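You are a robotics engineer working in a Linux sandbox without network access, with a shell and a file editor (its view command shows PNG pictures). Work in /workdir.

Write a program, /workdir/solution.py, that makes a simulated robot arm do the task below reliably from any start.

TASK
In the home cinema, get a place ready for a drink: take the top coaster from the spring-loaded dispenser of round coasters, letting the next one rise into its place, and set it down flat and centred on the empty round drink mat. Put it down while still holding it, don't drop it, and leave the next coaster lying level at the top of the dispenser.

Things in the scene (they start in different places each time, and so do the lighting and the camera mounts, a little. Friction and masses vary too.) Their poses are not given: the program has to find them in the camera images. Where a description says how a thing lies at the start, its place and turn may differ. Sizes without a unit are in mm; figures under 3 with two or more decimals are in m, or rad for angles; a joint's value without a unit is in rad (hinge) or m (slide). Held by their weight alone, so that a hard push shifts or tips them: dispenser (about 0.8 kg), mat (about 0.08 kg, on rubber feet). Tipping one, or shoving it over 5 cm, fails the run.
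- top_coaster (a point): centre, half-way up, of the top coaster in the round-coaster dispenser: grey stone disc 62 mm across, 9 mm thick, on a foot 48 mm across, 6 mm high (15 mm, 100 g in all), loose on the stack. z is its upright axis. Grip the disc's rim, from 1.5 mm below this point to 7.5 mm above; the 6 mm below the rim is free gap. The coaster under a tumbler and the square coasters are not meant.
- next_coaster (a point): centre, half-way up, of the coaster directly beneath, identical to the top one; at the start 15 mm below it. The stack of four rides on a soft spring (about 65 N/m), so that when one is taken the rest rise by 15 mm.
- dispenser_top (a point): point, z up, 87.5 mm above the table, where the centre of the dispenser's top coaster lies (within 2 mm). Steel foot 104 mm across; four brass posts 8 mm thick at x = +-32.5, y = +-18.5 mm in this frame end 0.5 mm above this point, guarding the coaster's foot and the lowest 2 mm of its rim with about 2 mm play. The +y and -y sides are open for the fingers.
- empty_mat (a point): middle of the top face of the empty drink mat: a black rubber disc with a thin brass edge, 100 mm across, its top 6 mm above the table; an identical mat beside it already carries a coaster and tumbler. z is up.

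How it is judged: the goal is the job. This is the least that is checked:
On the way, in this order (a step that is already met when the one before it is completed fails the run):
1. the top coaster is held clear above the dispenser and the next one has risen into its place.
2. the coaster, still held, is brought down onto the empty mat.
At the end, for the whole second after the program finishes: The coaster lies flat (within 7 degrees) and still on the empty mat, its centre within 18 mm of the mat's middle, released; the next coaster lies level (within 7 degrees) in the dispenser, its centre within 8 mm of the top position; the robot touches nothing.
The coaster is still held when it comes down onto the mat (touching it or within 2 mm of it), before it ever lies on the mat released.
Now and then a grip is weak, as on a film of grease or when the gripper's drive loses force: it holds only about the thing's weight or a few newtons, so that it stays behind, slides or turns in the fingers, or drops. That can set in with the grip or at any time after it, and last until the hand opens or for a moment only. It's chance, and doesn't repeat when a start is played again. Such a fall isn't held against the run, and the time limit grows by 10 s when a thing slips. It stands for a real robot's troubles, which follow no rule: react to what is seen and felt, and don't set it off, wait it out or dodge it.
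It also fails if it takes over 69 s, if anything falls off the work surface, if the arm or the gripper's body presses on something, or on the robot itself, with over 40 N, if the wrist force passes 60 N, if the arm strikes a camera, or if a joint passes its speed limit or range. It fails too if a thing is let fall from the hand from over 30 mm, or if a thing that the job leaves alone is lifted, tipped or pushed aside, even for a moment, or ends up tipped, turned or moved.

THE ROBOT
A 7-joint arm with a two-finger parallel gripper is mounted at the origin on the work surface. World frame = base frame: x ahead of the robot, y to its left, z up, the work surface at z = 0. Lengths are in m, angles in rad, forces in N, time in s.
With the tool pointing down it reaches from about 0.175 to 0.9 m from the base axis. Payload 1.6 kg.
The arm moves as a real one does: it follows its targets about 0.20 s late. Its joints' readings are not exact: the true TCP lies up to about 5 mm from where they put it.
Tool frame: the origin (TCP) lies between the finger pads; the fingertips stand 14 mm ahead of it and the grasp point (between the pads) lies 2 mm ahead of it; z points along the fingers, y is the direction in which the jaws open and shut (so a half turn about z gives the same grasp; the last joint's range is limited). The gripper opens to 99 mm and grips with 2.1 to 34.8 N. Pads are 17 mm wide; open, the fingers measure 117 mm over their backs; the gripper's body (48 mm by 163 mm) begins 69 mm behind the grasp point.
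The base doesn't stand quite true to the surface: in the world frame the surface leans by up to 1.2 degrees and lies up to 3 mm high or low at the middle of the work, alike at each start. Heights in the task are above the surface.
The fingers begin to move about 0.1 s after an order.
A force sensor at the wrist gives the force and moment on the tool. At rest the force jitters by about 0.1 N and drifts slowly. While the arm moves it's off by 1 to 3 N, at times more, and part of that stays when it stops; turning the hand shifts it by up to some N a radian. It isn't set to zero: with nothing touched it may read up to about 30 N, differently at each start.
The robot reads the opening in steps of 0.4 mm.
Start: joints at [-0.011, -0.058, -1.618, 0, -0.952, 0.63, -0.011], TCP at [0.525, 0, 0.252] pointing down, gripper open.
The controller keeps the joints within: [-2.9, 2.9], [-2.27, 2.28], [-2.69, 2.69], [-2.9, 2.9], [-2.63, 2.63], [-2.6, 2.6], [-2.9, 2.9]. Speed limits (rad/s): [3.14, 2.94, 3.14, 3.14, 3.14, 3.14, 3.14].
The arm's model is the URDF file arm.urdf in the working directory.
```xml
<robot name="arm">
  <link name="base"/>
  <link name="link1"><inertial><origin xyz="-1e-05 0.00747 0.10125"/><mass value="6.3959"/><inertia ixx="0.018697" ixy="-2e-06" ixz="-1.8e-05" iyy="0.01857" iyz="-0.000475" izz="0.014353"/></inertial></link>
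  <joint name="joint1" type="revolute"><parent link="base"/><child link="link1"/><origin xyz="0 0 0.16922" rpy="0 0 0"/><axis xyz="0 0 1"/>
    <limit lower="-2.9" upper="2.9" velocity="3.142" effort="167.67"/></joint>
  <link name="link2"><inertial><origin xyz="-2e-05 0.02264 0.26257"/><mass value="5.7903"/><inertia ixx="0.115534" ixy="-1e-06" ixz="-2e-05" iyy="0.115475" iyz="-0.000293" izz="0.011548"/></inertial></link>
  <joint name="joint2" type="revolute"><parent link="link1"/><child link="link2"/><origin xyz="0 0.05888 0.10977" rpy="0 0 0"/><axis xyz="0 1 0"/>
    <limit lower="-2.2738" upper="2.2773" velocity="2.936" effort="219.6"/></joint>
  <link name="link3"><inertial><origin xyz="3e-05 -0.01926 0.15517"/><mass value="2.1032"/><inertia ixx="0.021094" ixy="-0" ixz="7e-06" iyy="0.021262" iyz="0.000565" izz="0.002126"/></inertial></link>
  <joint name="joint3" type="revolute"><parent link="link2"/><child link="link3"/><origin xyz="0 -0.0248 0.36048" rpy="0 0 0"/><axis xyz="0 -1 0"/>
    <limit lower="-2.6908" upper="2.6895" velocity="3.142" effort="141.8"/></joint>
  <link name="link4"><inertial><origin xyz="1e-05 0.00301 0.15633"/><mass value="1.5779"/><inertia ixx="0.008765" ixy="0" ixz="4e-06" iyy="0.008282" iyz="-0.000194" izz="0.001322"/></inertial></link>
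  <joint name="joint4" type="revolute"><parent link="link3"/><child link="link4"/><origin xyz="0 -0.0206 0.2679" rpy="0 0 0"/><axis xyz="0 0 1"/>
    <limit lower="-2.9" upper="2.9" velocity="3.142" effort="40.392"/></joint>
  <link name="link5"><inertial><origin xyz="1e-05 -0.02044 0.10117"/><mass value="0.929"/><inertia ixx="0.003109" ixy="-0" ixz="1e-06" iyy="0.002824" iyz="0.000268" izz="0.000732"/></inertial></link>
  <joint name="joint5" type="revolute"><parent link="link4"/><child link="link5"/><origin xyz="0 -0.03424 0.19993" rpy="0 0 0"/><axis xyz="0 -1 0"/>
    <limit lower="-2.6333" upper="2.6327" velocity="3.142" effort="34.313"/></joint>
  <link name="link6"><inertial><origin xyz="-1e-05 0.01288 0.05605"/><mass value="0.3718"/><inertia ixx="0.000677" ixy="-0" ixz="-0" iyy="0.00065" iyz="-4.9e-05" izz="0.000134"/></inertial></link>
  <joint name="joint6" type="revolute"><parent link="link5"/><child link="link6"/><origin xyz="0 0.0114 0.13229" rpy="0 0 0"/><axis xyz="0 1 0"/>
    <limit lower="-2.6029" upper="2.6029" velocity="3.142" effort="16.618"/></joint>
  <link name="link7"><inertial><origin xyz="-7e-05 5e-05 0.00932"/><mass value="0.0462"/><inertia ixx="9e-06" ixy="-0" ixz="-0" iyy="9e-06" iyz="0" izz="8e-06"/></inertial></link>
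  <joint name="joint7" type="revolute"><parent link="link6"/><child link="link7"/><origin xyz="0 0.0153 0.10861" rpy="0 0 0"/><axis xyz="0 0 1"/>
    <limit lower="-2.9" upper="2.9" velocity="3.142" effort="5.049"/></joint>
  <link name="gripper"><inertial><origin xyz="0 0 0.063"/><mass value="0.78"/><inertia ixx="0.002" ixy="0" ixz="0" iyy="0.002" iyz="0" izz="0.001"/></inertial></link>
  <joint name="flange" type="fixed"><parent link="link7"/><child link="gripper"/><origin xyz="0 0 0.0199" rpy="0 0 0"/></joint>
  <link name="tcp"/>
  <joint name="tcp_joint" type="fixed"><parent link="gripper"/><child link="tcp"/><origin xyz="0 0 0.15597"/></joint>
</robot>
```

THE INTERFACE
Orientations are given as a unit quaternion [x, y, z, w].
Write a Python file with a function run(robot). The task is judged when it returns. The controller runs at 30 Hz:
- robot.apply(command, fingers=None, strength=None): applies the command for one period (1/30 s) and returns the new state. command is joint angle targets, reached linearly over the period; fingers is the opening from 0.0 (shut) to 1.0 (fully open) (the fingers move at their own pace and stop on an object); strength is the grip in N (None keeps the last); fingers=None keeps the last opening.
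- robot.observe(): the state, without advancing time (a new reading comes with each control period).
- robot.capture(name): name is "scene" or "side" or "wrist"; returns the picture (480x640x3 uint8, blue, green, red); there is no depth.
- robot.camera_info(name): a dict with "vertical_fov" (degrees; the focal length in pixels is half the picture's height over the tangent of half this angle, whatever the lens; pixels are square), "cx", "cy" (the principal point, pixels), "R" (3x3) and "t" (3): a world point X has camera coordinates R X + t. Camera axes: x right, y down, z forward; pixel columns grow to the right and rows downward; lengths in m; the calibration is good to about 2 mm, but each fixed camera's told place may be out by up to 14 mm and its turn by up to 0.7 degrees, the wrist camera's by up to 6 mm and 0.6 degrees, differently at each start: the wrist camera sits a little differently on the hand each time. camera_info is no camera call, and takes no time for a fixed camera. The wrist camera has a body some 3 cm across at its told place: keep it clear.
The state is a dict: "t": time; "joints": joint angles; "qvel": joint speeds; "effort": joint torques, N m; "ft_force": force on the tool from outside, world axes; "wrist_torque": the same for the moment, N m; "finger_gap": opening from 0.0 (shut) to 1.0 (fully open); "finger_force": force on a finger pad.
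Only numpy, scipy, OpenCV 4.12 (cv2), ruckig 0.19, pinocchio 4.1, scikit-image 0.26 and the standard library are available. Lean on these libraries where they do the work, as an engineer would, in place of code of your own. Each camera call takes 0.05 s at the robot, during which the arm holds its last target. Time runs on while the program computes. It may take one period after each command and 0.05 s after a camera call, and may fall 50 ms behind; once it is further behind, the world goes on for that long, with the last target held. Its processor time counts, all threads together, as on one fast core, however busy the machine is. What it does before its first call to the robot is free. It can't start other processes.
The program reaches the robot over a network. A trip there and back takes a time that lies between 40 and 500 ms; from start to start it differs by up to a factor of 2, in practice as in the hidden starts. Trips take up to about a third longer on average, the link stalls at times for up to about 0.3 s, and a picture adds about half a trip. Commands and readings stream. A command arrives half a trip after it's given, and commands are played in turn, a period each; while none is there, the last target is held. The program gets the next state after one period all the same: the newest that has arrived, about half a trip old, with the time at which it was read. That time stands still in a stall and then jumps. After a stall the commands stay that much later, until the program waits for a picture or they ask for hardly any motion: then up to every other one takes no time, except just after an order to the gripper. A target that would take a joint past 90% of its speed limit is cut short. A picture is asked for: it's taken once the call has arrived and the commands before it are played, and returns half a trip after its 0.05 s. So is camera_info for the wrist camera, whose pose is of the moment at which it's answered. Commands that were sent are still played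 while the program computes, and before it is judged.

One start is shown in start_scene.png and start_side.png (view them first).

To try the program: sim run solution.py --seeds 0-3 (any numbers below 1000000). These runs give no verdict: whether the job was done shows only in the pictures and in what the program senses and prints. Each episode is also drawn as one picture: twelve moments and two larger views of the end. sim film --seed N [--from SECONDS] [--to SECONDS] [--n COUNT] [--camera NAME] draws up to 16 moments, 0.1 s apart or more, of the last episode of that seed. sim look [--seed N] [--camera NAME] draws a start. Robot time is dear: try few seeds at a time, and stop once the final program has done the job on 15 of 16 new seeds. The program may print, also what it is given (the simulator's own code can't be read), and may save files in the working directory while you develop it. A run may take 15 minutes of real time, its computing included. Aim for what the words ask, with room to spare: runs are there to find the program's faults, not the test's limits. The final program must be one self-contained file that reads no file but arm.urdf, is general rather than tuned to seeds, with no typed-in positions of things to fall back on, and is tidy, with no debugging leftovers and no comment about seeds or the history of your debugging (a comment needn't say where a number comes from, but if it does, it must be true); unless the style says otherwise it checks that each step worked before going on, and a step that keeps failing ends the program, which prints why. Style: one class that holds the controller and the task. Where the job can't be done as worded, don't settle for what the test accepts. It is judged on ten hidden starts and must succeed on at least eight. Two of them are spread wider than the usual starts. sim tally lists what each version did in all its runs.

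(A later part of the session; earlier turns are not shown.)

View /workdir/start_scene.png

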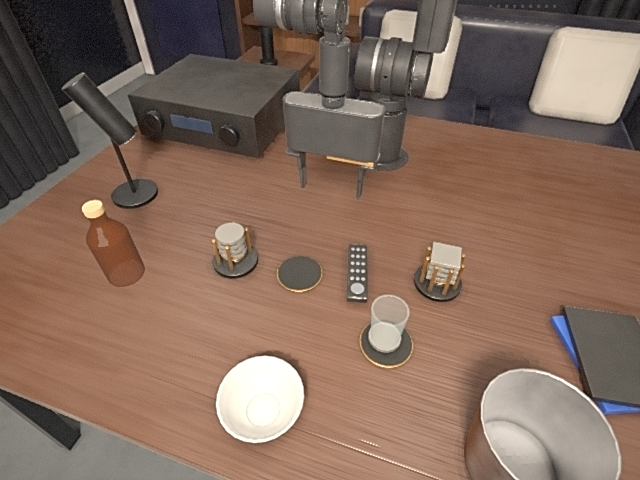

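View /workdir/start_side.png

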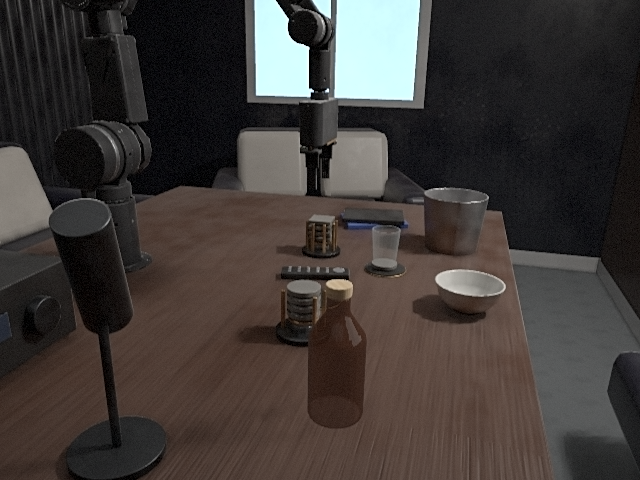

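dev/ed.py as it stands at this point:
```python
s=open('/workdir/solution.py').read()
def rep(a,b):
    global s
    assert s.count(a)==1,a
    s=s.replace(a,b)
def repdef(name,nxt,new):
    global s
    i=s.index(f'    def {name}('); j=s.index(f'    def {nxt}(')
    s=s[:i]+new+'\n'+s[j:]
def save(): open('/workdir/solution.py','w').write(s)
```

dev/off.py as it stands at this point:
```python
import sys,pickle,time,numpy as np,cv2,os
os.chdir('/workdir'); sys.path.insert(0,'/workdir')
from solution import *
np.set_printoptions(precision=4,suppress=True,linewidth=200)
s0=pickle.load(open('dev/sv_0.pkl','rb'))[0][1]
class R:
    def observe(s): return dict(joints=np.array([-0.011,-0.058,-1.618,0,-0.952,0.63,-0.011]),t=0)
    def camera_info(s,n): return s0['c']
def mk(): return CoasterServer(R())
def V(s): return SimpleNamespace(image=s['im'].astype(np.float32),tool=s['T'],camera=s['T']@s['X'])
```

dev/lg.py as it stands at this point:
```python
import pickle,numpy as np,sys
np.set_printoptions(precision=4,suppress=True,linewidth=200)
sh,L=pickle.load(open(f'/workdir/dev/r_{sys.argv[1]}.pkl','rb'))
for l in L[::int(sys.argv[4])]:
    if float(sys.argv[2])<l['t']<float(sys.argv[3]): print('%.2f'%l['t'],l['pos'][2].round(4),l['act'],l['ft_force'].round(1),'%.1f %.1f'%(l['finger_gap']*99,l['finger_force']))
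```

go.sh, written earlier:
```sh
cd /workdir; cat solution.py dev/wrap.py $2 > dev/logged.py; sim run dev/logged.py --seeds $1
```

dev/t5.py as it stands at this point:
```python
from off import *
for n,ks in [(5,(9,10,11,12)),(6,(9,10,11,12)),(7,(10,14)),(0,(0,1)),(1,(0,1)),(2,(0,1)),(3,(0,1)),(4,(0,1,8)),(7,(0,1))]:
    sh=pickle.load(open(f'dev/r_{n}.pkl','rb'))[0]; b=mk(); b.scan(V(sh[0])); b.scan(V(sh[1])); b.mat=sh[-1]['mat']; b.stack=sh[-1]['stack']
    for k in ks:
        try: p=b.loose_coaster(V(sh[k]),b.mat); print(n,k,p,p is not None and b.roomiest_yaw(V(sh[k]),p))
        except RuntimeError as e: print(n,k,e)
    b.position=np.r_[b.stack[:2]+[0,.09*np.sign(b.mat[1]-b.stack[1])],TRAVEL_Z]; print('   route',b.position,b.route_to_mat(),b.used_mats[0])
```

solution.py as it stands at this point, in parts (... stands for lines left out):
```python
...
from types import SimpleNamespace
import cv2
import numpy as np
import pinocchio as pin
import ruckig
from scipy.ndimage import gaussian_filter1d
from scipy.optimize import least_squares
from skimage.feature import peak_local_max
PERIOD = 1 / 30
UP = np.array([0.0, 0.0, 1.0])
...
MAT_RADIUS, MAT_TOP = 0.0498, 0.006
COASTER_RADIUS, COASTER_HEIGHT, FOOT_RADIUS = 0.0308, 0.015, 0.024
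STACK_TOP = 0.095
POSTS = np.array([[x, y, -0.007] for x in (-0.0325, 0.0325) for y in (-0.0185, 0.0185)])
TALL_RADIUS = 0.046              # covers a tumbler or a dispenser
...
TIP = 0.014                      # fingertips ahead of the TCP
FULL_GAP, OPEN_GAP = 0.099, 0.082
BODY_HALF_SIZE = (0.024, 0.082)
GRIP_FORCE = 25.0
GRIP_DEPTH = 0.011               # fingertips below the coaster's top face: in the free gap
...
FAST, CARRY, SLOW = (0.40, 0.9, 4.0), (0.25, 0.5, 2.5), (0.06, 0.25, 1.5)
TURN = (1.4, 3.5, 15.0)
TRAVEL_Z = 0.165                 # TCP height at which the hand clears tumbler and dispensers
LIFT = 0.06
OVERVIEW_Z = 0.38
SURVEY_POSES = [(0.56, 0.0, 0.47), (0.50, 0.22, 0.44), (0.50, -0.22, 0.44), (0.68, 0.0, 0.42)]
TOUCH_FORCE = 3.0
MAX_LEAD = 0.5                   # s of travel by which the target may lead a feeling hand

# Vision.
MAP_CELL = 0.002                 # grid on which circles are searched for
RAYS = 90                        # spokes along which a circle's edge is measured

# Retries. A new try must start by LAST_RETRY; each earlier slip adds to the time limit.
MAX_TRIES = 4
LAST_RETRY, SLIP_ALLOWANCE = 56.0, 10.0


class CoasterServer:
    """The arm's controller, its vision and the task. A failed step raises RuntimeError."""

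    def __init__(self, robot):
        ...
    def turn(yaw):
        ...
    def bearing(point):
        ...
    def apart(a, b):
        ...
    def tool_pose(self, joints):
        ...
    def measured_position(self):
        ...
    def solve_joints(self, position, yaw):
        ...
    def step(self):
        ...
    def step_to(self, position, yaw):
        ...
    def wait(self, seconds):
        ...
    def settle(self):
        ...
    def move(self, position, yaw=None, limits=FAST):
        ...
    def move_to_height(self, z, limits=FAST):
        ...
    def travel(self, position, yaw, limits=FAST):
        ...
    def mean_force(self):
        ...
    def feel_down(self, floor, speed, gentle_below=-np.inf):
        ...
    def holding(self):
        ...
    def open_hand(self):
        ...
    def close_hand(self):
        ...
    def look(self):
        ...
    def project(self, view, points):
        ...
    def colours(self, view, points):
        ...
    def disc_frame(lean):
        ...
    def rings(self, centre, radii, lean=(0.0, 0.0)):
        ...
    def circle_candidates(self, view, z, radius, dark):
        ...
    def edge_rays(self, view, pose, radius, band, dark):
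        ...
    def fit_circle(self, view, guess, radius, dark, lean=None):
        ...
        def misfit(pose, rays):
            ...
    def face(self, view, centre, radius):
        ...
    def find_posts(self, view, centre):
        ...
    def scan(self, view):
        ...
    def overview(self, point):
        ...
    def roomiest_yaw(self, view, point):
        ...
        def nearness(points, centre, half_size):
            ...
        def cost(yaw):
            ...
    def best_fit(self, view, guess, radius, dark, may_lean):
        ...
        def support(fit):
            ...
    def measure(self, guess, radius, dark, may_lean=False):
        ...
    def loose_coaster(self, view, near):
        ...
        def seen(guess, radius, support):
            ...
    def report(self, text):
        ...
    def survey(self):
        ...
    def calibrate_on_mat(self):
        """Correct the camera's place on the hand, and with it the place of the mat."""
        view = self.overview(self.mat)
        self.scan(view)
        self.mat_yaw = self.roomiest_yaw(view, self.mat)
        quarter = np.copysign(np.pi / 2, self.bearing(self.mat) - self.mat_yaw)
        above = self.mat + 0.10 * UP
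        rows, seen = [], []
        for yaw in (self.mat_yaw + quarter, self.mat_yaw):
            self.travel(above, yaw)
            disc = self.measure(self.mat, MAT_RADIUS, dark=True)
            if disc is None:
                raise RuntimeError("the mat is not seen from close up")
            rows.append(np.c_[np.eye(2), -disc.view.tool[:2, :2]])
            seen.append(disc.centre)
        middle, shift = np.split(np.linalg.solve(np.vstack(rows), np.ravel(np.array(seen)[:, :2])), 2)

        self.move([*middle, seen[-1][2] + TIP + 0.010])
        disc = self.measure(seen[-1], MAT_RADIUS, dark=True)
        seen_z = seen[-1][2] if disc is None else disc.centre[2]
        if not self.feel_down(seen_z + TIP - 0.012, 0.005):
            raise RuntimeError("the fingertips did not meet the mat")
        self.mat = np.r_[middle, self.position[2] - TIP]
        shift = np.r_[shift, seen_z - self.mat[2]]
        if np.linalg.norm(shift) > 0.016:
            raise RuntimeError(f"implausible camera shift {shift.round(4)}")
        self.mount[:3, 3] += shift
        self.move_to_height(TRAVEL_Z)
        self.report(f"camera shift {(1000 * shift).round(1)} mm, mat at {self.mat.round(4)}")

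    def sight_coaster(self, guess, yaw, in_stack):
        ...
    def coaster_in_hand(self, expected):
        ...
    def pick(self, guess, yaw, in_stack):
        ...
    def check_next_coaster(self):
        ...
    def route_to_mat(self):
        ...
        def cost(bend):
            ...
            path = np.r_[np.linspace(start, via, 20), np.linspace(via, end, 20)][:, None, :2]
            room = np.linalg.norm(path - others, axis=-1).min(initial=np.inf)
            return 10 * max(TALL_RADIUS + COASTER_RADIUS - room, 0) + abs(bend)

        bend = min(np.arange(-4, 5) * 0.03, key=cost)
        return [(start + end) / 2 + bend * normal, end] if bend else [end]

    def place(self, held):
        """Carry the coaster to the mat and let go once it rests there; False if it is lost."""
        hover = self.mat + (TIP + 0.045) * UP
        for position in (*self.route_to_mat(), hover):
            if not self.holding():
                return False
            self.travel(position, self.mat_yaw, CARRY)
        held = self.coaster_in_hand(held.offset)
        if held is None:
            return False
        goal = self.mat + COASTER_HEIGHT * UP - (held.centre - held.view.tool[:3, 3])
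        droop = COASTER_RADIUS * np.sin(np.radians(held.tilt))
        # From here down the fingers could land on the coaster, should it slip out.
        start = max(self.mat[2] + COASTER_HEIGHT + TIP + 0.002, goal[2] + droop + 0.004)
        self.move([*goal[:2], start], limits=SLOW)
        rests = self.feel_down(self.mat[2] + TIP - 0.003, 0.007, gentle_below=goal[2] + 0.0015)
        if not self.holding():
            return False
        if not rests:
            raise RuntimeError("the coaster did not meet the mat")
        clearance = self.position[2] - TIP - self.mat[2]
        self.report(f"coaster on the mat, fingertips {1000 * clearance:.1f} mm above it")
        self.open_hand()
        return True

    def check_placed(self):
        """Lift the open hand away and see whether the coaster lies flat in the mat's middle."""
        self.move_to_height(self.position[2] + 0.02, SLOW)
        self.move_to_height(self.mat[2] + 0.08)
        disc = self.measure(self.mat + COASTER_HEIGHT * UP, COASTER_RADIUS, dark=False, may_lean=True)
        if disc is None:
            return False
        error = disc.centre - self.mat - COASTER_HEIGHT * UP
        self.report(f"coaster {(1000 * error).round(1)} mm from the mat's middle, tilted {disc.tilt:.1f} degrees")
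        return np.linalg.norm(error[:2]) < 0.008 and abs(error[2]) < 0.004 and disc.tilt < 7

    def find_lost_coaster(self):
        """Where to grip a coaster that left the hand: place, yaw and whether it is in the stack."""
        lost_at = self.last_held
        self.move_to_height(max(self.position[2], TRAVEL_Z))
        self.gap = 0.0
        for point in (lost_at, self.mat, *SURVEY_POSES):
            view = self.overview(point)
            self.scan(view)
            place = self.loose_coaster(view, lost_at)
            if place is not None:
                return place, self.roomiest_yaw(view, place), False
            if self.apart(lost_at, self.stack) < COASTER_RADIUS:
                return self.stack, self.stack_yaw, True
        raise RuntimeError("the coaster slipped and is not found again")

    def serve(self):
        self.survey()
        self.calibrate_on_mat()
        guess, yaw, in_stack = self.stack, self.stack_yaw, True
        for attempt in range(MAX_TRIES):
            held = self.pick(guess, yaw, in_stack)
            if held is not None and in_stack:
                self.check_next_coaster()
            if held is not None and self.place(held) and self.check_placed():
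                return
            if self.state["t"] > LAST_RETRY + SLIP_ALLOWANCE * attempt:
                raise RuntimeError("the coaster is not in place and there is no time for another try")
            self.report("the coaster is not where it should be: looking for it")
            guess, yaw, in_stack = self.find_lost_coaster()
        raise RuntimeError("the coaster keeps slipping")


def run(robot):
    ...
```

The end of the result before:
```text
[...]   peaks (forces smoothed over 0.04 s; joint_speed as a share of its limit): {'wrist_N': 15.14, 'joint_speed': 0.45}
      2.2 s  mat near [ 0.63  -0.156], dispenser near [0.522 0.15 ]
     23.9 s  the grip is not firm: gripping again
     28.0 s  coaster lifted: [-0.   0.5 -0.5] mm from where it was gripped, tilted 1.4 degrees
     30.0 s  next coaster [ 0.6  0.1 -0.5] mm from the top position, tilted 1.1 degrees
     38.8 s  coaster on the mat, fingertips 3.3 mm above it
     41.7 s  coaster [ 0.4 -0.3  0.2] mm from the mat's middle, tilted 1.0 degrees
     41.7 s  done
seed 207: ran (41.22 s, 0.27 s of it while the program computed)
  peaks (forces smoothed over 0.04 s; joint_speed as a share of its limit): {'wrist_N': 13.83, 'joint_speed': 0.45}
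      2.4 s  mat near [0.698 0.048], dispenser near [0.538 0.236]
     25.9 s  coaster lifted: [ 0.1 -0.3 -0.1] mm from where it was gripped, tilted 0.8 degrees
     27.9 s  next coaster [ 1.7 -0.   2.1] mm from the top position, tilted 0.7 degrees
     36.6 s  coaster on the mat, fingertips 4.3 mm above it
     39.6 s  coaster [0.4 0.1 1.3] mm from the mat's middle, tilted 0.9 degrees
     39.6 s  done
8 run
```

```bash
cd /workdir; sim film --seed 204 --from 30 --to 37.5 --n 16 --camera wrist | tee /tmp/o; cp $(grep -o '/workdir[^ ]*png' /tmp/o) /tmp/f.png
```

View /tmp/f.png

```text
picture: /workdir/pics/part_0_204.png
```

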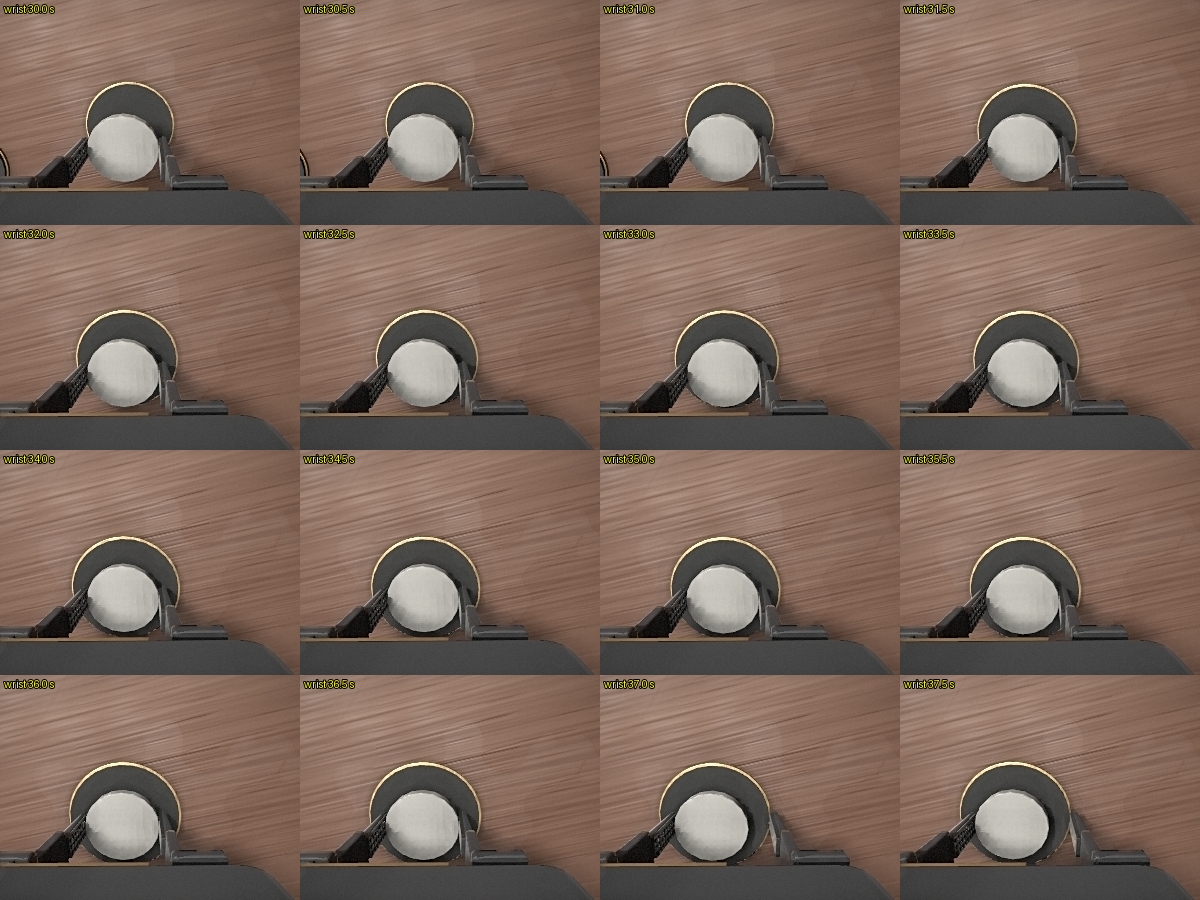

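```bash
cd /workdir/dev; python3 - <<'E'
from ed import *
rep('''        self.report(f"coaster on the mat, fingertips {1000 * clearance:.1f} mm above it")
''','''        self.report(f"coaster on the mat, fingertips {1000 * clearance:.1f} mm above it")
        # Take the load off first: fingertips that press on the mat would drag it as they open.
        self.move_to_height(self.position[2] + max(0.0015 - clearance, 0.0002), SLOW)
        self.wait(0.3)
''')
rep('''    def place(self, held):''','''    def track_mat(self, view):
        """Follow the mat, should it have been nudged."""
        disc = self.fit_circle(view, self.mat, MAT_RADIUS, dark=True)
        if disc.support > 0.5 and abs(disc.centre[2] - self.mat[2]) < 0.005:
            self.mat = np.r_[disc.centre[:2], self.mat[2]]

    def place(self, held):''')
rep('''        goal = self.mat + COASTER''','''        self.track_mat(held.view)
        goal = self.mat + COASTER''')
rep('''        error = disc.centre - self.mat - COASTER''','''        self.track_mat(disc.view)
        error = disc.centre - self.mat - COASTER''')
rep('''            if held is not None and self.place(held) and self.check_placed():
                return
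            if self.state["t"] > LAST_RETRY + SLIP_ALLOWANCE * attempt:
                raise RuntimeError("the coaster is not in place and there is no time for another try")
''','''            if held is not None and self.place(held):
                if self.check_placed():
                    return
                if self.state["t"] > LAST_CORRECTION + SLIP_ALLOWANCE * attempt:
                    raise RuntimeError("the coaster is not flat and centred, with no time left to correct it")
''')
rep('''# Retries. A new try must start by LAST_RETRY; each earlier slip adds to the time limit.''','''# Retries. Re-seating a placed coaster must begin by LAST_CORRECTION; a slip adds to the time.''')
rep('LAST_RETRY, SLIP_ALLOWANCE = 56.0, 10.0','LAST_CORRECTION, SLIP_ALLOWANCE = 40.0, 10.0')
save()
E
cat > t11.py <<'E'
from off import *
b=mk()
for n in list(range(7,21)):
    sh=pickle.load(open(f'dev/r_{n}.pkl','rb'))[0]; m=sh[-1]['mat']; o=[]
    for k in (-2,-1):
        for off in ([0,0,0],[.006,-.007,0]):
            d=b.fit_circle(V(sh[k]),m+off,MAT_RADIUS,True); o.append('%s %.2f'%(((d.centre-m)*1e3).round(1),d.support))
    print(n,*o)
E
python3 t11.py
cat > inj_weak.py <<'E'
_run2=run
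def run(robot):
    class P:
        def __getattr__(s,a): return getattr(robot,a)
        def apply(s,q,fingers=None,strength=None):
            if LOG and LOG[-1]['t']>26 and LOG[-1]['pos'][2]<0.03 and LOG[-1]['finger_force']>1: strength=2.1
            return robot.apply(q,fingers=fingers,strength=strength)
    _run2(P())
E
bash go.sh 204 dev/inj_weak.py
```

```text
7 [ 2.   7.4 14.4] 0.30 [ 2.2  6.8 13.7] 0.32 [ 0.7 11.5  0.4] 0.97 [ 4.8 -8.5 -3.1] 0.20
8 [-0.5  0.3 -1. ] 0.63 [-0.5  0.3 -1. ] 0.63 [-0.   0.2  0.2] 1.00 [-0.   0.2  0.2] 1.00
9 [-0.1 -0.3  0.1] 0.63 [-0.1 -0.3  0.1] 0.63 [ 0.2 -0.1  0.6] 1.00 [ 0.2 -0.1  0.6] 1.00
10 [-0.1 -0.2 -0.9] 0.63 [-0.1 -0.2 -0.9] 0.63 [ 0.3 -0.   0.6] 0.99 [ 0.3 -0.   0.6] 0.99
11 [-0.7 -0.2 -0.7] 0.60 [-0.7 -0.3 -0.7] 0.60 [ 0.  -0.1 -0. ] 1.00 [ 0.  -0.1 -0. ] 1.00
12 [-0.4 -0.1 -1. ] 0.61 [-0.4 -0.1 -1.1] 0.61 [ 0.1 -0.   0.2] 1.00 [ 0.1 -0.   0.2] 1.00
13 [ 0.3 -0.2 -1. ] 0.62 [ 0.3 -0.2 -1. ] 0.62 [ 0.4 -0.   0.2] 1.00 [ 0.4 -0.   0.2] 1.00
14 [-0.1  0.2 -0.3] 0.61 [-0.1  0.2 -0.2] 0.61 [-1.2  0.2  0.2] 0.99 [-1.2  0.2  0.2] 0.99
15 [-0.4  0.2 -1.2] 0.60 [-0.4  0.2 -1.2] 0.60 [0.1 0.  0.4] 1.00 [ 0.1 -0.   0.4] 1.00
16 [-0.3  0.1 -0.6] 0.61 [-0.3  0.1 -0.6] 0.61 [0.1 0.1 0.2] 0.99 [0.1 0.1 0.2] 0.99
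17 [-0.2 -0.3 -1.5] 0.62 [-0.2 -0.3 -1.5] 0.62 [ 0.1 -0.1  0.2] 1.00 [ 0.1 -0.2  0.2] 1.00
18 [ 0.   0.1 -0.8] 0.61 [ 0.   0.1 -0.7] 0.61 [0.2 0.1 0.4] 0.92 [0.2 0.1 0.4] 0.93
19 [-0.3 -0.1 -1. ] 0.62 [-0.3 -0.1 -1. ] 0.62 [ 0.1  0.  -0. ] 0.99 [ 0.1  0.  -0. ] 0.99
20 [  9.  -12.3  -1.2] 0.61 [  9.  -12.3  -1.2] 0.61 [ -6.4   3.1 -20.2] 0.20 [  9.4 -12.1  -0.1] 0.83
seed 204: ran (39.53 s, 0.2 s of it while the program computed)
  peaks (forces smoothed over 0.04 s; joint_speed as a share of its limit): {'wrist_N': 14.59, 'joint_speed': 0.45}
  printed:
      2.2 s  mat near [ 0.622 -0.14 ], dispenser near [0.406 0.168]
     15.7 s  camera shift [-2.4 -1.8 -3.8] mm, mat at [ 0.6269 -0.1431  0.0082]
     25.0 s  coaster lifted: [-0.2 -0.3  2.3] mm from where it was gripped, tilted 1.0 degrees
     26.8 s  next coaster [0.3 0.2 0.1] mm from the top position, tilted 1.1 degrees
     34.7 s  coaster on the mat, fingertips 6.1 mm above it
     38.0 s  coaster [-0.5  0.2  1.3] mm from the mat's middle, tilted 0.1 degrees
     38.0 s  done
    log 22
seed 204 drawn, picture: /workdir/pics/film_55_204.png
1 run
```

```bash
cd /workdir/dev; python3 - <<'E'
from ed import *
rep('''        disc = self.fit_circle(view, self.mat, MAT_RADIUS, dark=True)
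        if disc.support > 0.5 and''','''        disc = self.best_fit(view, self.mat, MAT_RADIUS, dark=True, may_lean=False)
        if disc.support > 0.45 and''')
save()
E
cat > t12.py <<'E'
from off import *
b=mk()
for n in (7,20):
    sh=pickle.load(open(f'dev/r_{n}.pkl','rb'))[0]; m=sh[-1]['mat']
    for k in range(8,len(sh)):
        d=b.best_fit(V(sh[k]),m,MAT_RADIUS,True,False); print(n,k,round(sh[k]['t'],1),sh[k]['T'][2,3].round(3),((d.centre-m)*1e3).round(1),'%.2f'%d.support)
rng=np.random.default_rng(0); E=[]
for n in range(8,20):
    sh=pickle.load(open(f'dev/r_{n}.pkl','rb'))[0]; m=sh[-1]['mat']
    for k in (-2,-1):
        for i in range(3):
            a=rng.uniform(0,7); b.mat=m+np.r_[np.cos(a),np.sin(a),0]*rng.uniform(.008,.025); b.track_mat(V(sh[k])); E.append(b.apart(b.mat,m)*1e3)
print(np.round(E,1))
E
python3 t12.py; python3 lg.py 20 34.8 37.2 2
```

```text
7 8 26.1 0.165 [-2.4 -2.2  1.7] 0.41
7 9 29.6 0.069 [ 0.  11.4 -0.6] 0.63
7 10 32.4 0.379 [-0.6 10.  -4.1] 0.81
7 11 35.6 0.085 [-0.4 11.5 -0.4] 0.78
7 12 36.9 0.064 [-0.1 11.5  0.1] 0.78
7 13 45.2 0.091 [ 0.1 11.7  0.1] 0.77
7 14 48.4 0.38 [-0.7  9.9 -4.3] 0.78
7 15 51.6 0.085 [-0.2 11.5 -0.7] 0.81
7 16 52.9 0.064 [-0.  11.5 -0.2] 0.76
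7 17 61.3 0.091 [ 0.9 18.5 21.8] 0.33
7 18 65.8 0.068 [ 0.3 11.6 -0.9] 0.58
7 19 73.0 0.089 [ 0.7 11.5  0.4] 0.97
20 8 27.0 0.165 [0.9 0.1 0.7] 1.00
20 9 29.0 0.165 [ 1.  -2.3  2.8] 0.38
20 10 33.4 0.068 [-0.3 -0.2 -0.7] 0.62
20 11 40.0 0.38 [ 10.4 -10.6  -4.4] 1.00
20 12 43.6 0.085 [  9.4 -12.1  -0.5] 0.99
20 13 45.0 0.063 [  9.6 -12.1  -0. ] 0.91
20 14 53.8 0.087 [  9.9 -12.   -0.2] 0.59
20 15 58.0 0.068 [  9.  -12.3  -1.2] 0.61
20 16 65.9 0.089 [  9.4 -12.1  -0.1] 0.83
[ 0.6  0.6  0.6  0.2  0.2  0.2  0.3  0.3  0.3  0.2  0.2  0.2  0.3  0.3  0.3  0.3  0.3  0.3  0.7  0.7  0.7  0.1  0.1  0.1  0.4  0.4  0.4  0.1  0.1  0.1  0.3 17.9 19.4  0.4  0.4  0.4  0.2  0.2  0.2
  1.2  1.2  1.2  0.4  0.4  0.4  0.1  0.1  0.1 24.5 22.  12.   0.1  0.1  0.1  0.4  0.4  0.4  0.2  0.2  0.2  0.1  0.1  0.1  0.2  0.3  0.2 17.5 15.  18.7  0.1  0.1  0.1]
34.85 0.04 [ 0.571  -0.0334  0.0404] [-0.8 -2.6  1.4] 61.2 25.0
34.92 0.04 [ 0.5712 -0.0334  0.0404] [-1.2 -2.4  1.6] 61.2 25.0
34.99 0.04 [ 0.5712 -0.0334  0.0404] [-1.1 -2.8  1.3] 61.2 25.0
35.05 0.0396 [ 0.5712 -0.0334  0.0404] [-0.9 -2.7  1.6] 61.2 25.0
35.10 0.0391 [ 0.5712 -0.0334  0.0403] [-0.9 -2.5  1.4] 61.2 25.0
35.20 0.0386 [ 0.5711 -0.0334  0.0403] [-1.  -2.6  1.1] 61.2 25.0
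35.26 0.0382 [ 0.5711 -0.0334  0.0402] [-0.8 -2.6  1.4] 61.2 25.0
35.33 0.0377 [ 0.5711 -0.0334  0.0402] [-1.  -2.5  1.7] 61.2 25.0
35.36 0.0372 [ 0.5711 -0.0334  0.0401] [-0.6 -2.5  1.3] 61.2 25.0
35.42 0.0368 [ 0.571  -0.0334  0.0401] [-1.  -2.8  1.3] 61.2 25.0
35.51 0.0365 [ 0.5711 -0.0334  0.0399] [-0.8 -2.5  1.4] 61.2 25.0
35.57 0.0363 [ 0.5711 -0.0334  0.0396] [-0.6 -2.8  1.9] 61.2 25.0
35.62 0.036 [ 0.5711 -0.0334  0.0393] [-1.  -2.8  2.2] 61.6 0.2
35.72 0.0357 [ 0.5712 -0.0335  0.0389] [-0.7 -2.4  2.7] 64.8 0.0
35.76 0.0352 [ 0.5712 -0.0335  0.0386] [-0.6 -2.7  2.7] 65.2 0.0
35.84 0.0349 [ 0.5712 -0.0335  0.038 ] [-0.7 -2.9  3. ] 65.2 0.0
35.92 0.0347 [ 0.5708 -0.0334  0.0377] [-5.5  3.9 22.2] 52.6 10.8
35.98 0.0347 [ 0.5709 -0.0332  0.0382] [-5.2  3.6 16.2] 40.4 6.9
36.03 0.0347 [ 0.5709 -0.033   0.0382] [-4.   1.2 14.1] 25.5 5.8
36.12 0.0347 [ 0.5712 -0.033   0.0382] [-3.6  0.  15.5] 6.3 6.5
36.17 0.0347 [ 0.5714 -0.0331  0.0382] [-3.3 -0.5 17.1] 2.0 7.2
36.25 0.0347 [ 0.5716 -0.0333  0.0381] [-3.9 -0.6 19.8] 0.4 8.6
36.29 0.0347 [ 0.5717 -0.0333  0.0381] [-4.7 -1.  21.2] 0.4 9.4
36.36 0.0347 [ 0.5717 -0.0333  0.0381] [-5.2 -0.6 23.4] 0.4 10.4
36.46 0.0349 [ 0.5717 -0.0333  0.0381] [-5.5 -0.7 23.9] 0.4 10.8
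36.52 0.0357 [ 0.5717 -0.0333  0.0381] [-5.6 -0.6 24.2] 0.4 10.9
36.58 0.0368 [ 0.5717 -0.0333  0.0381] [-5.5 -0.6 24.3] 0.4 10.9
36.65 0.0377 [ 0.5717 -0.0333  0.0381] [-5.8 -0.6 24.4] 0.4 11.0
36.73 0.038 [ 0.5717 -0.0333  0.0381] [-5.6 -0.6 24.5] 0.4 11.0
36.79 0.0381 [ 0.5717 -0.0333  0.0381] [-5.6 -0.5 24.4] 0.4 11.0
36.86 0.0383 [ 0.5717 -0.0333  0.0381] [-5.6 -0.4 24.5] 0.4 11.0
36.92 0.0397 [ 0.5717 -0.0333  0.0381] [-5.9 -0.5 23.7] 0.4 10.7
36.98 0.0434 [ 0.5717 -0.0333  0.0381] [-6.1 -0.6 23.1] 0.4 10.3
37.04 0.0507 [ 0.5717 -0.0333  0.0381] [-4.9 -0.9 17.6] 0.4 7.5
37.10 0.0618 [ 0.5717 -0.0333  0.0382] [-3.4 -0.9 12.4] 0.4 4.8
37.18 0.076 [ 0.5717 -0.0333  0.0383] [-2.3 -0.3  8.5] 0.4 3.0
```

```bash
cd /workdir/dev; python3 - <<'E'
from ed import *
rep('''            self.scan(view)
            place = self.loose''','''            self.track_mat(view)
            self.scan(view)
            place = self.loose''')
rep('abs(disc.centre[2] - self.mat[2]) < 0.005','abs(disc.centre[2] - self.mat[2]) < 0.008')
save()
E
python3 t12.py | tail -2; cd ..; python3 -m pyflakes solution.py 2>&1 | head -3; awk 'length>115' solution.py; bash dev/go.sh 24 dev/inj_creep.py | tail -9;  sim run solution.py --seeds 300-307 | grep -v -e drawn -e "camera shift" -e "printed:"
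```

```text
[ 0.6  0.6  0.6  0.2  0.2  0.2  0.3  0.3  0.3  0.2  0.2  0.2  0.3  0.3  0.3  0.3  0.3  0.3  0.7  0.7  0.7  0.1  0.1  0.1  0.4  0.4  0.4  0.1  0.1  0.1  0.3 17.9 19.4  0.4  0.4  0.4  0.2  0.2  0.2
  1.2  1.2  1.2  0.4  0.4  0.4  0.1  0.1  0.1 24.5 22.  12.   0.1  0.1  0.1  0.4  0.4  0.4  0.2  0.2  0.2  0.1  0.1  0.1  0.2  0.3  0.2 17.5 15.  18.7  0.1  0.1  0.1]
    INJECT 32.0917 [ 0.57076354 -0.0337751   0.03887841]
     33.6 s  the coaster is not where it should be: looking for it
     50.3 s  coaster lifted: [0.3 0.  0.5] mm from where it was gripped, tilted 0.0 degrees
     58.6 s  coaster on the mat, fingertips 4.8 mm above it
     62.0 s  coaster [-0.2  0.3  1.1] mm from the mat's middle, tilted 0.9 degrees
     62.0 s  done
    log 23
seed 24 drawn, picture: /workdir/pics/film_56_24.png
1 run
seed 300: ran (39.46 s, 0.14 s of it while the program computed)
  peaks (forces smoothed over 0.04 s; joint_speed as a share of its limit): {'wrist_N': 12.0, 'joint_speed': 0.45}
      2.1 s  mat near [ 0.674 -0.25 ], dispenser near [ 0.45  -0.262]
     24.6 s  coaster lifted: [ 0.2  1.  -0.4] mm from where it was gripped, tilted 1.0 degrees
     26.4 s  next coaster [-0.9 -0.7  1.5] mm from the top position, tilted 0.5 degrees
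     34.8 s  coaster on the mat, fingertips 3.4 mm above it
     38.0 s  coaster [ 0.2 -0.5  0.8] mm from the mat's middle, tilted 0.8 degrees
     38.0 s  done
seed 301: ran (41.88 s, 0.24 s of it while the program computed)
  peaks (forces smoothed over 0.04 s; joint_speed as a share of its limit): {'wrist_N': 14.78, 'joint_speed': 0.45}
      2.4 s  mat near [0.656 0.084], dispenser near [ 0.552 -0.122]
     26.0 s  coaster lifted: [-0.1 -0.4 -0.5] mm from where it was gripped, tilted 1.1 degrees
     27.9 s  next coaster [-0.8 -1.4 -3. ] mm from the top position, tilted 0.4 degrees
     36.8 s  coaster on the mat, fingertips 3.1 mm above it
     40.3 s  coaster [-0.1  0.1  0.2] mm from the mat's middle, tilted 0.9 degrees
     40.3 s  done
seed 302: ran (40.91 s, 0.13 s of it while the program computed)
  peaks (forces smoothed over 0.04 s; joint_speed as a share of its limit): {'wrist_N': 16.56, 'joint_speed': 0.45}
      2.2 s  mat near [0.56  0.126], dispenser near [ 0.544 -0.32 ]
     25.1 s  coaster lifted: [ 0.3  0.7 -0.4] mm from where it was gripped, tilted 0.6 degrees
     27.1 s  next coaster [-1.2 -1.5  0.4] mm from the top position, tilted 0.3 degrees
     36.2 s  coaster on the mat, fingertips 3.1 mm above it
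     39.4 s  coaster [ 1.3 -0.3  1. ] mm from the mat's middle, tilted 0.5 degrees
     39.4 s  done
seed 303: ran (40.48 s, 0.17 s of it while the program computed)
  peaks (forces smoothed over 0.04 s; joint_speed as a share of its limit): {'wrist_N': 12.97, 'joint_speed': 0.45}
      2.2 s  mat near [ 0.696 -0.1  ], dispenser near [ 0.488 -0.324]
     24.9 s  coaster lifted: [ 0.7  0.4 -0.3] mm from where it was gripped, tilted 0.3 degrees
     26.8 s  next coaster [-1.6 -0.3 -0.7] mm from the top position, tilted 0.7 degrees
     35.7 s  coaster on the mat, fingertips 3.4 mm above it
     38.9 s  coaster [ 0.2 -0.2  0.4] mm from the mat's middle, tilted 1.0 degrees
     38.9 s  done
seed 304: ran (40.6 s, 0.17 s of it while the program computed)
  peaks (forces smoothed over 0.04 s; joint_speed as a share of its limit): {'wrist_N': 19.59, 'joint_speed': 0.45}
      2.2 s  mat near [0.506 0.084], dispenser near [0.482 0.374]
     25.1 s  coaster lifted: [-0.1  0.5 -0.2] mm from where it was gripped, tilted 0.5 degrees
     27.1 s  next coaster [ 1.3  0.5 -1.9] mm from the top position, tilted 0.6 degrees
     35.6 s  coaster on the mat, fingertips 4.2 mm above it
     39.0 s  coaster [-0.2 -0.3  1.1] mm from the mat's middle, tilted 0.5 degrees
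     39.0 s  done
seed 305: ran (37.9 s, 0.21 s of it while the program computed)
  peaks (forces smoothed over 0.04 s; joint_speed as a share of its limit): {'wrist_N': 15.24, 'joint_speed': 0.45}
      2.1 s  mat near [ 0.64 -0.13], dispenser near [ 0.546 -0.252]
     23.5 s  coaster lifted: [ 0.8 -0.   0.9] mm from where it was gripped, tilted 0.5 degrees
     25.4 s  next coaster [-1.1 -1.1 -2.1] mm from the top position, tilted 0.8 degrees
     33.3 s  coaster on the mat, fingertips 4.3 mm above it
     36.4 s  coaster [ 0.1 -0.   0.9] mm from the mat's middle, tilted 1.0 degrees
     36.4 s  done
seed 306: ran (40.39 s, 0.17 s of it while the program computed)
  peaks (forces smoothed over 0.04 s; joint_speed as a share of its limit): {'wrist_N': 18.19, 'joint_speed': 0.45}
      2.3 s  mat near [0.542 0.1  ], dispenser near [ 0.496 -0.088]
     25.2 s  coaster lifted: [ 0.1  1.5 -0.2] mm from where it was gripped, tilted 1.1 degrees
     27.1 s  next coaster [-0.6 -1.1 -0.9] mm from the top position, tilted 0.2 degrees
     35.4 s  coaster on the mat, fingertips 4.1 mm above it
     38.8 s  coaster [ 0.1 -0.7  1.2] mm from the mat's middle, tilted 0.6 degrees
     38.8 s  done
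seed 307: ran (43.15 s, 0.16 s of it while the program computed)
  peaks (forces smoothed over 0.04 s; joint_speed as a share of its limit): {'wrist_N': 14.33, 'joint_speed': 0.45}
      2.4 s  mat near [0.69  0.078], dispenser near [0.49  0.154]
     26.8 s  coaster lifted: [ 0.3  0.1 -0.2] mm from where it was gripped, tilted 0.9 degrees
     28.9 s  next coaster [ 0.2  0.6 -0.8] mm from the top position, tilted 0.4 degrees
     38.0 s  coaster on the mat, fingertips 3.2 mm above it
     41.5 s  coaster [ 0.4 -0.2  0.6] mm from the mat's middle, tilted 1.0 degrees
     41.5 s  done
8 run
```

```bash
cd /workdir; sim run solution.py --seeds 308-315 | grep -v -e drawn -e "camera shift" -e "printed:"; python3 -c "
import cv2,glob,numpy as np
I=[cv2.resize(cv2.imread(glob.glob(f'pics/film_*_{s}.png')[0])[675:],(660,248),interpolation=cv2.INTER_AREA) for s in range(300,316)]
I+=[I[0]*0]*2
cv2.imwrite('/tmp/e0.png',np.vstack([np.hstack(I[i:i+3]) for i in range(0,18,3)]))"; sim tally | tail -5; grep -n -i -e seed -e dbg solution.py; wc -l solution.py
```

View /tmp/e0.png

```text
seed 308: ran (42.93 s, 0.17 s of it while the program computed)
  peaks (forces smoothed over 0.04 s; joint_speed as a share of its limit): {'wrist_N': 14.46, 'joint_speed': 0.45}
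      2.3 s  mat near [0.648 0.2  ], dispenser near [ 0.53  -0.282]
     26.5 s  coaster lifted: [ 0.2  0.2 -0.3] mm from where it was gripped, tilted 1.3 degrees
     28.5 s  next coaster [-0.4 -0.7 -0.2] mm from the top position, tilted 0.6 degrees
     37.9 s  coaster on the mat, fingertips 4.0 mm above it
     41.3 s  coaster [0.  0.1 1.1] mm from the mat's middle, tilted 0.7 degrees
     41.3 s  done
seed 309: ran (39.8 s, 0.2 s of it while the program computed)
  peaks (forces smoothed over 0.04 s; joint_speed as a share of its limit): {'wrist_N': 13.89, 'joint_speed': 0.45}
      2.2 s  mat near [0.658 0.076], dispenser near [0.468 0.078]
     24.7 s  coaster lifted: [-0.5  0.1 -0.8] mm from where it was gripped, tilted 1.1 degrees
     26.6 s  next coaster [1.4 0.3 1.8] mm from the top position, tilted 1.3 degrees
     35.0 s  coaster on the mat, fingertips 3.4 mm above it
     38.2 s  coaster [-0.3 -0.1  0.9] mm from the mat's middle, tilted 0.6 degrees
     38.2 s  done
seed 310: ran (42.53 s, 0.15 s of it while the program computed)
  peaks (forces smoothed over 0.04 s; joint_speed as a share of its limit): {'wrist_N': 16.8, 'joint_speed': 0.45}
      2.3 s  mat near [ 0.568 -0.202], dispenser near [0.528 0.21 ]
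     26.2 s  coaster lifted: [ 0.2  0.1 -0.2] mm from where it was gripped, tilted 0.7 degrees
     28.1 s  next coaster [1.4 0.3 1.8] mm from the top position, tilted 0.9 degrees
     37.6 s  coaster on the mat, fingertips 2.7 mm above it
     41.0 s  coaster [ 0.2 -0.3 -0.1] mm from the mat's middle, tilted 0.8 degrees
     41.0 s  done
seed 311: ran (41.73 s, 0.23 s of it while the program computed)
  peaks (forces smoothed over 0.04 s; joint_speed as a share of its limit): {'wrist_N': 14.43, 'joint_speed': 0.45}
      2.4 s  mat near [0.686 0.048], dispenser near [0.392 0.242]
     25.4 s  coaster lifted: [ 0.1 -0.7 -0.4] mm from where it was gripped, tilted 0.9 degrees
     27.4 s  next coaster [1.5 0.6 1.3] mm from the top position, tilted 0.8 degrees
     36.7 s  coaster on the mat, fingertips 3.9 mm above it
     40.1 s  coaster [ 0.3 -0.   1.1] mm from the mat's middle, tilted 1.5 degrees
     40.1 s  done
seed 312: ran (39.32 s, 0.28 s of it while the program computed)
  peaks (forces smoothed over 0.04 s; joint_speed as a share of its limit): {'wrist_N': 19.67, 'joint_speed': 0.45}
      2.2 s  mat near [0.522 0.026], dispenser near [0.548 0.25 ]
     24.8 s  coaster lifted: [0.6 0.4 1.1] mm from where it was gripped, tilted 1.2 degrees
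     26.6 s  next coaster [ 1.3 -0.4  0.6] mm from the top position, tilted 0.3 degrees
     34.6 s  coaster on the mat, fingertips 4.3 mm above it
     37.8 s  coaster [ 0.3 -0.3  0.5] mm from the mat's middle, tilted 0.9 degrees
     37.8 s  done
seed 313: ran (40.71 s, 0.22 s of it while the program computed)
  peaks (forces smoothed over 0.04 s; joint_speed as a share of its limit): {'wrist_N': 13.38, 'joint_speed': 0.45}
      2.2 s  mat near [0.656 0.274], dispenser near [0.506 0.166]
     25.7 s  coaster lifted: [ 0.5 -0.1  0.3] mm from where it was gripped, tilted 1.4 degrees
     27.6 s  next coaster [-0.7 -0.6 -2.6] mm from the top position, tilted 0.3 degrees
     35.8 s  coaster on the mat, fingertips 4.2 mm above it
     39.1 s  coaster [ 0.2 -0.2  1. ] mm from the mat's middle, tilted 1.3 degrees
     39.1 s  done
seed 314: ran (42.22 s, 0.18 s of it while the program computed)
  peaks (forces smoothed over 0.04 s; joint_speed as a share of its limit): {'wrist_N': 16.69, 'joint_speed': 0.45}
      2.3 s  mat near [ 0.606 -0.114], dispenser near [ 0.514 -0.304]
     26.7 s  coaster lifted: [ 0.5  0.5 -0.2] mm from where it was gripped, tilted 1.5 degrees
     28.7 s  next coaster [-1.1 -1.1 -0.3] mm from the top position, tilted 0.4 degrees
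     37.2 s  coaster on the mat, fingertips 4.0 mm above it
     40.6 s  coaster [ 0.2 -0.4  0.9] mm from the mat's middle, tilted 0.4 degrees
     40.6 s  done
seed 315: ran (41.26 s, 0.15 s of it while the program computed)
  peaks (forces smoothed over 0.04 s; joint_speed as a share of its limit): {'wrist_N': 18.12, 'joint_speed': 0.45}
      2.4 s  mat near [0.558 0.064], dispenser near [0.478 0.18 ]
     25.6 s  coaster lifted: [-0.3 -0.4 -0.7] mm from where it was gripped, tilted 1.4 degrees
     27.6 s  next coaster [ 1.3  0.4 -0.2] mm from the top position, tilted 0.9 degrees
     36.1 s  coaster on the mat, fingertips 4.1 mm above it
     39.6 s  coaster [-0.2 -0.2  1.7] mm from the mat's middle, tilted 0.7 degrees
     39.6 s  done
8 run
version 14, dev/logged.py: 1 runs, on seeds 114; peak wrist force 1 N, highest fall 0 mm, largest shift of a thing to be left alone 0 mm
version 15, solution.py: 9 runs, on seeds 114,200-207; peak wrist force 17 N, highest fall 0 mm, largest shift of a thing to be left alone 17 mm
version 16, dev/logged.py: 1 runs, on seeds 204; peak wrist force 15 N, highest fall 0 mm, largest shift of a thing to be left alone 15 mm
version 17, dev/logged.py: 1 runs, on seeds 24; peak wrist force 23 N, highest fall 5 mm, largest shift of a thing to be left alone 15 mm
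version 18, solution.py as it stands: 16 runs, on seeds 300-315; peak wrist force 20 N, highest fall 0 mm, largest shift of a thing to be left alone 16 mm
669 solution.py
```

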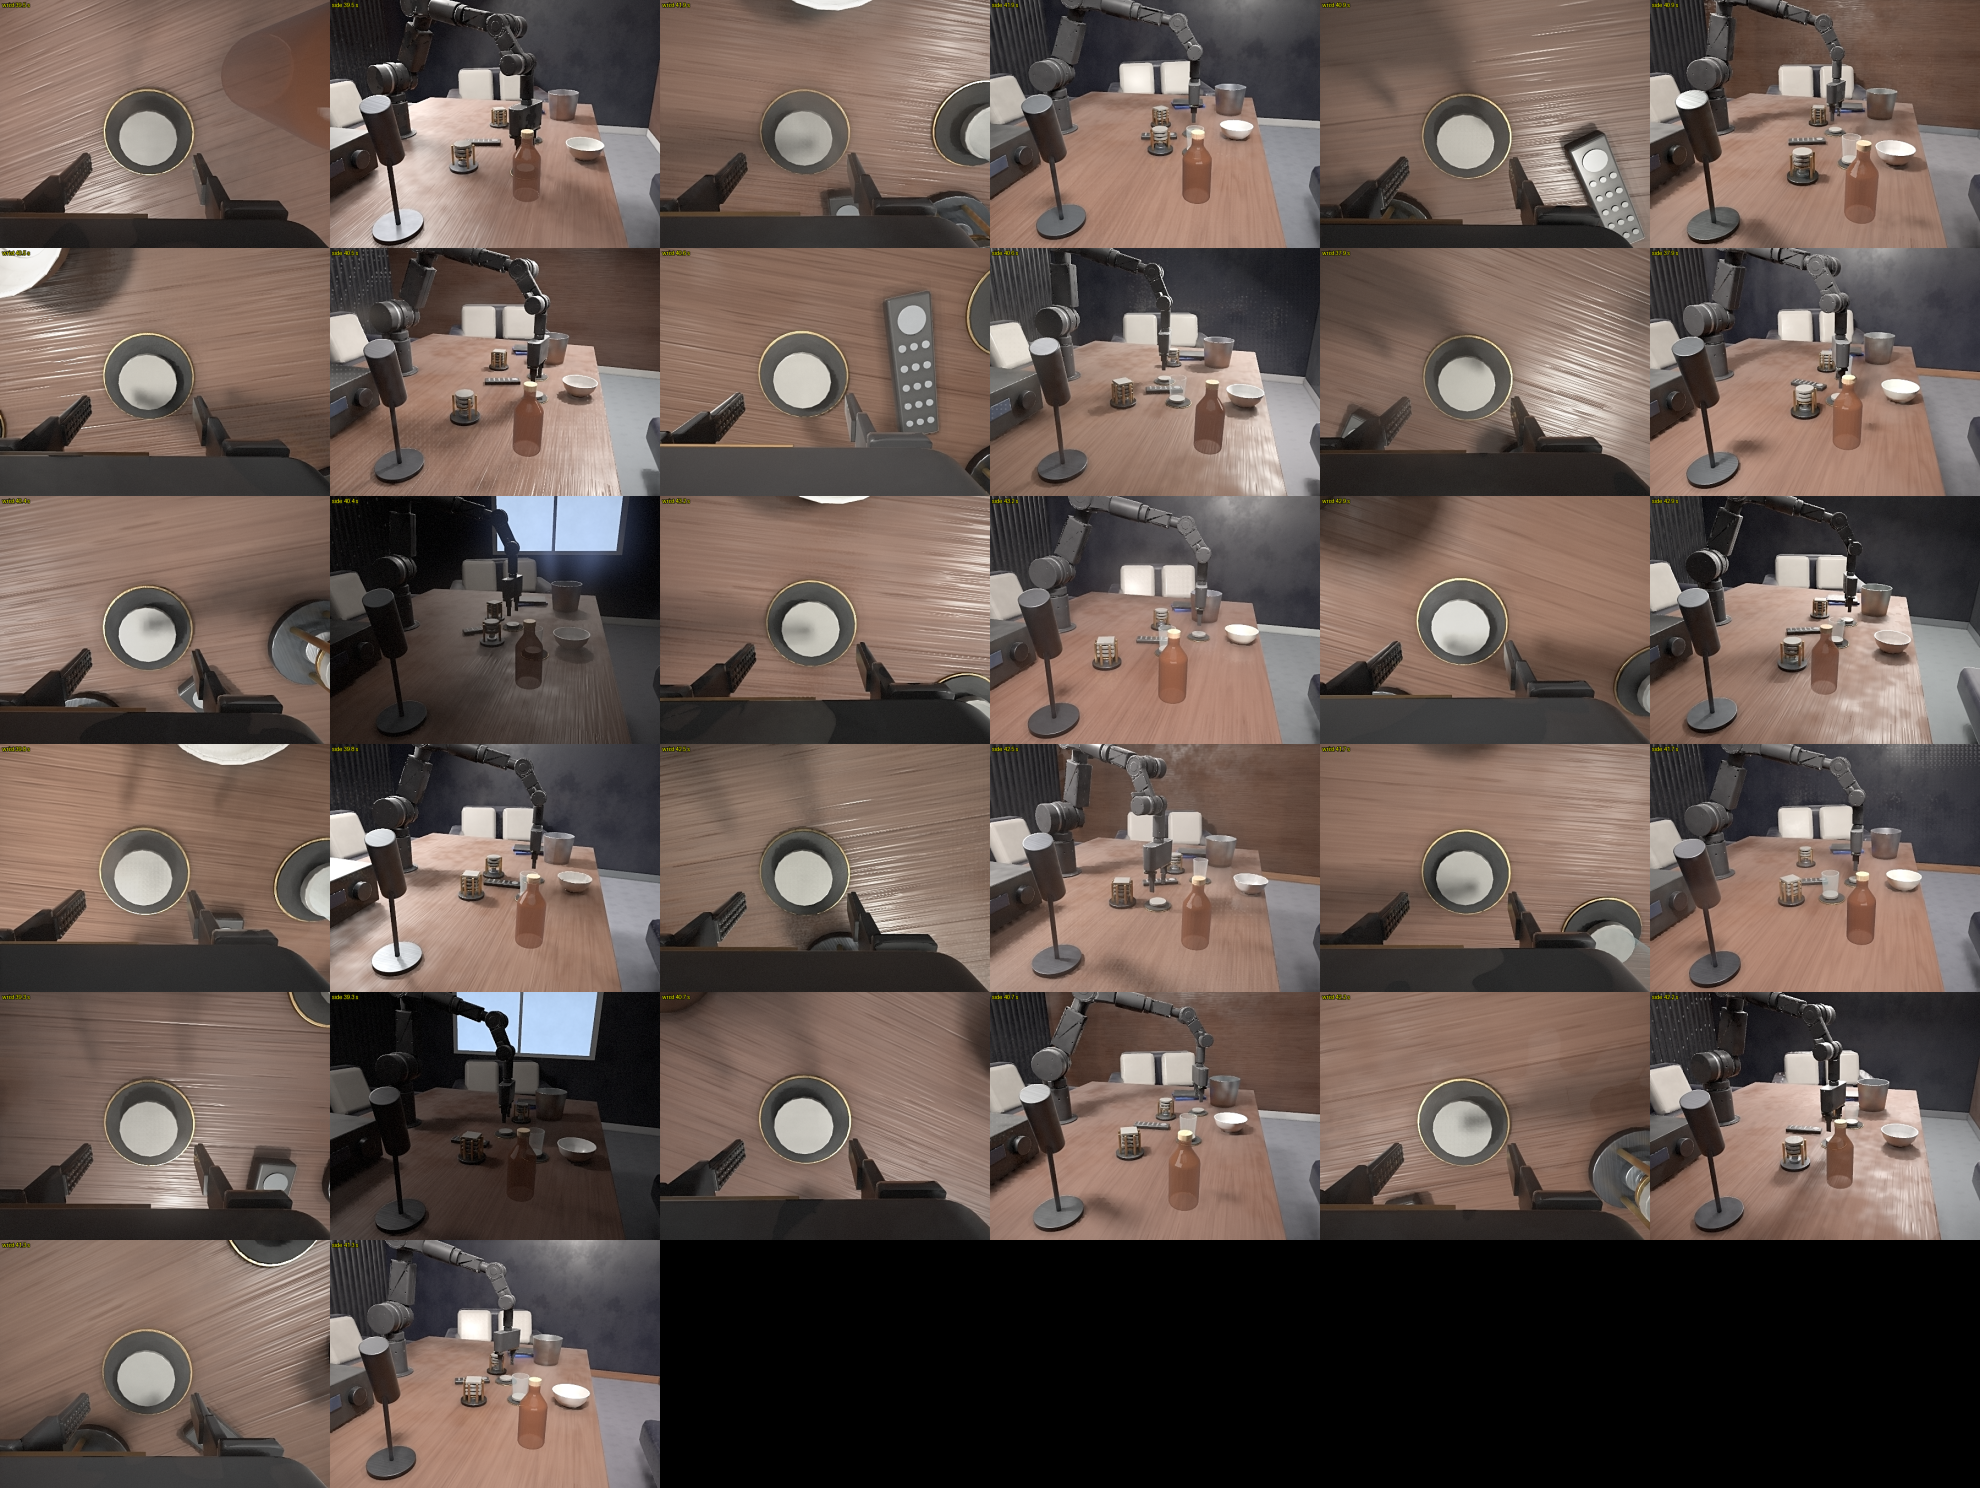

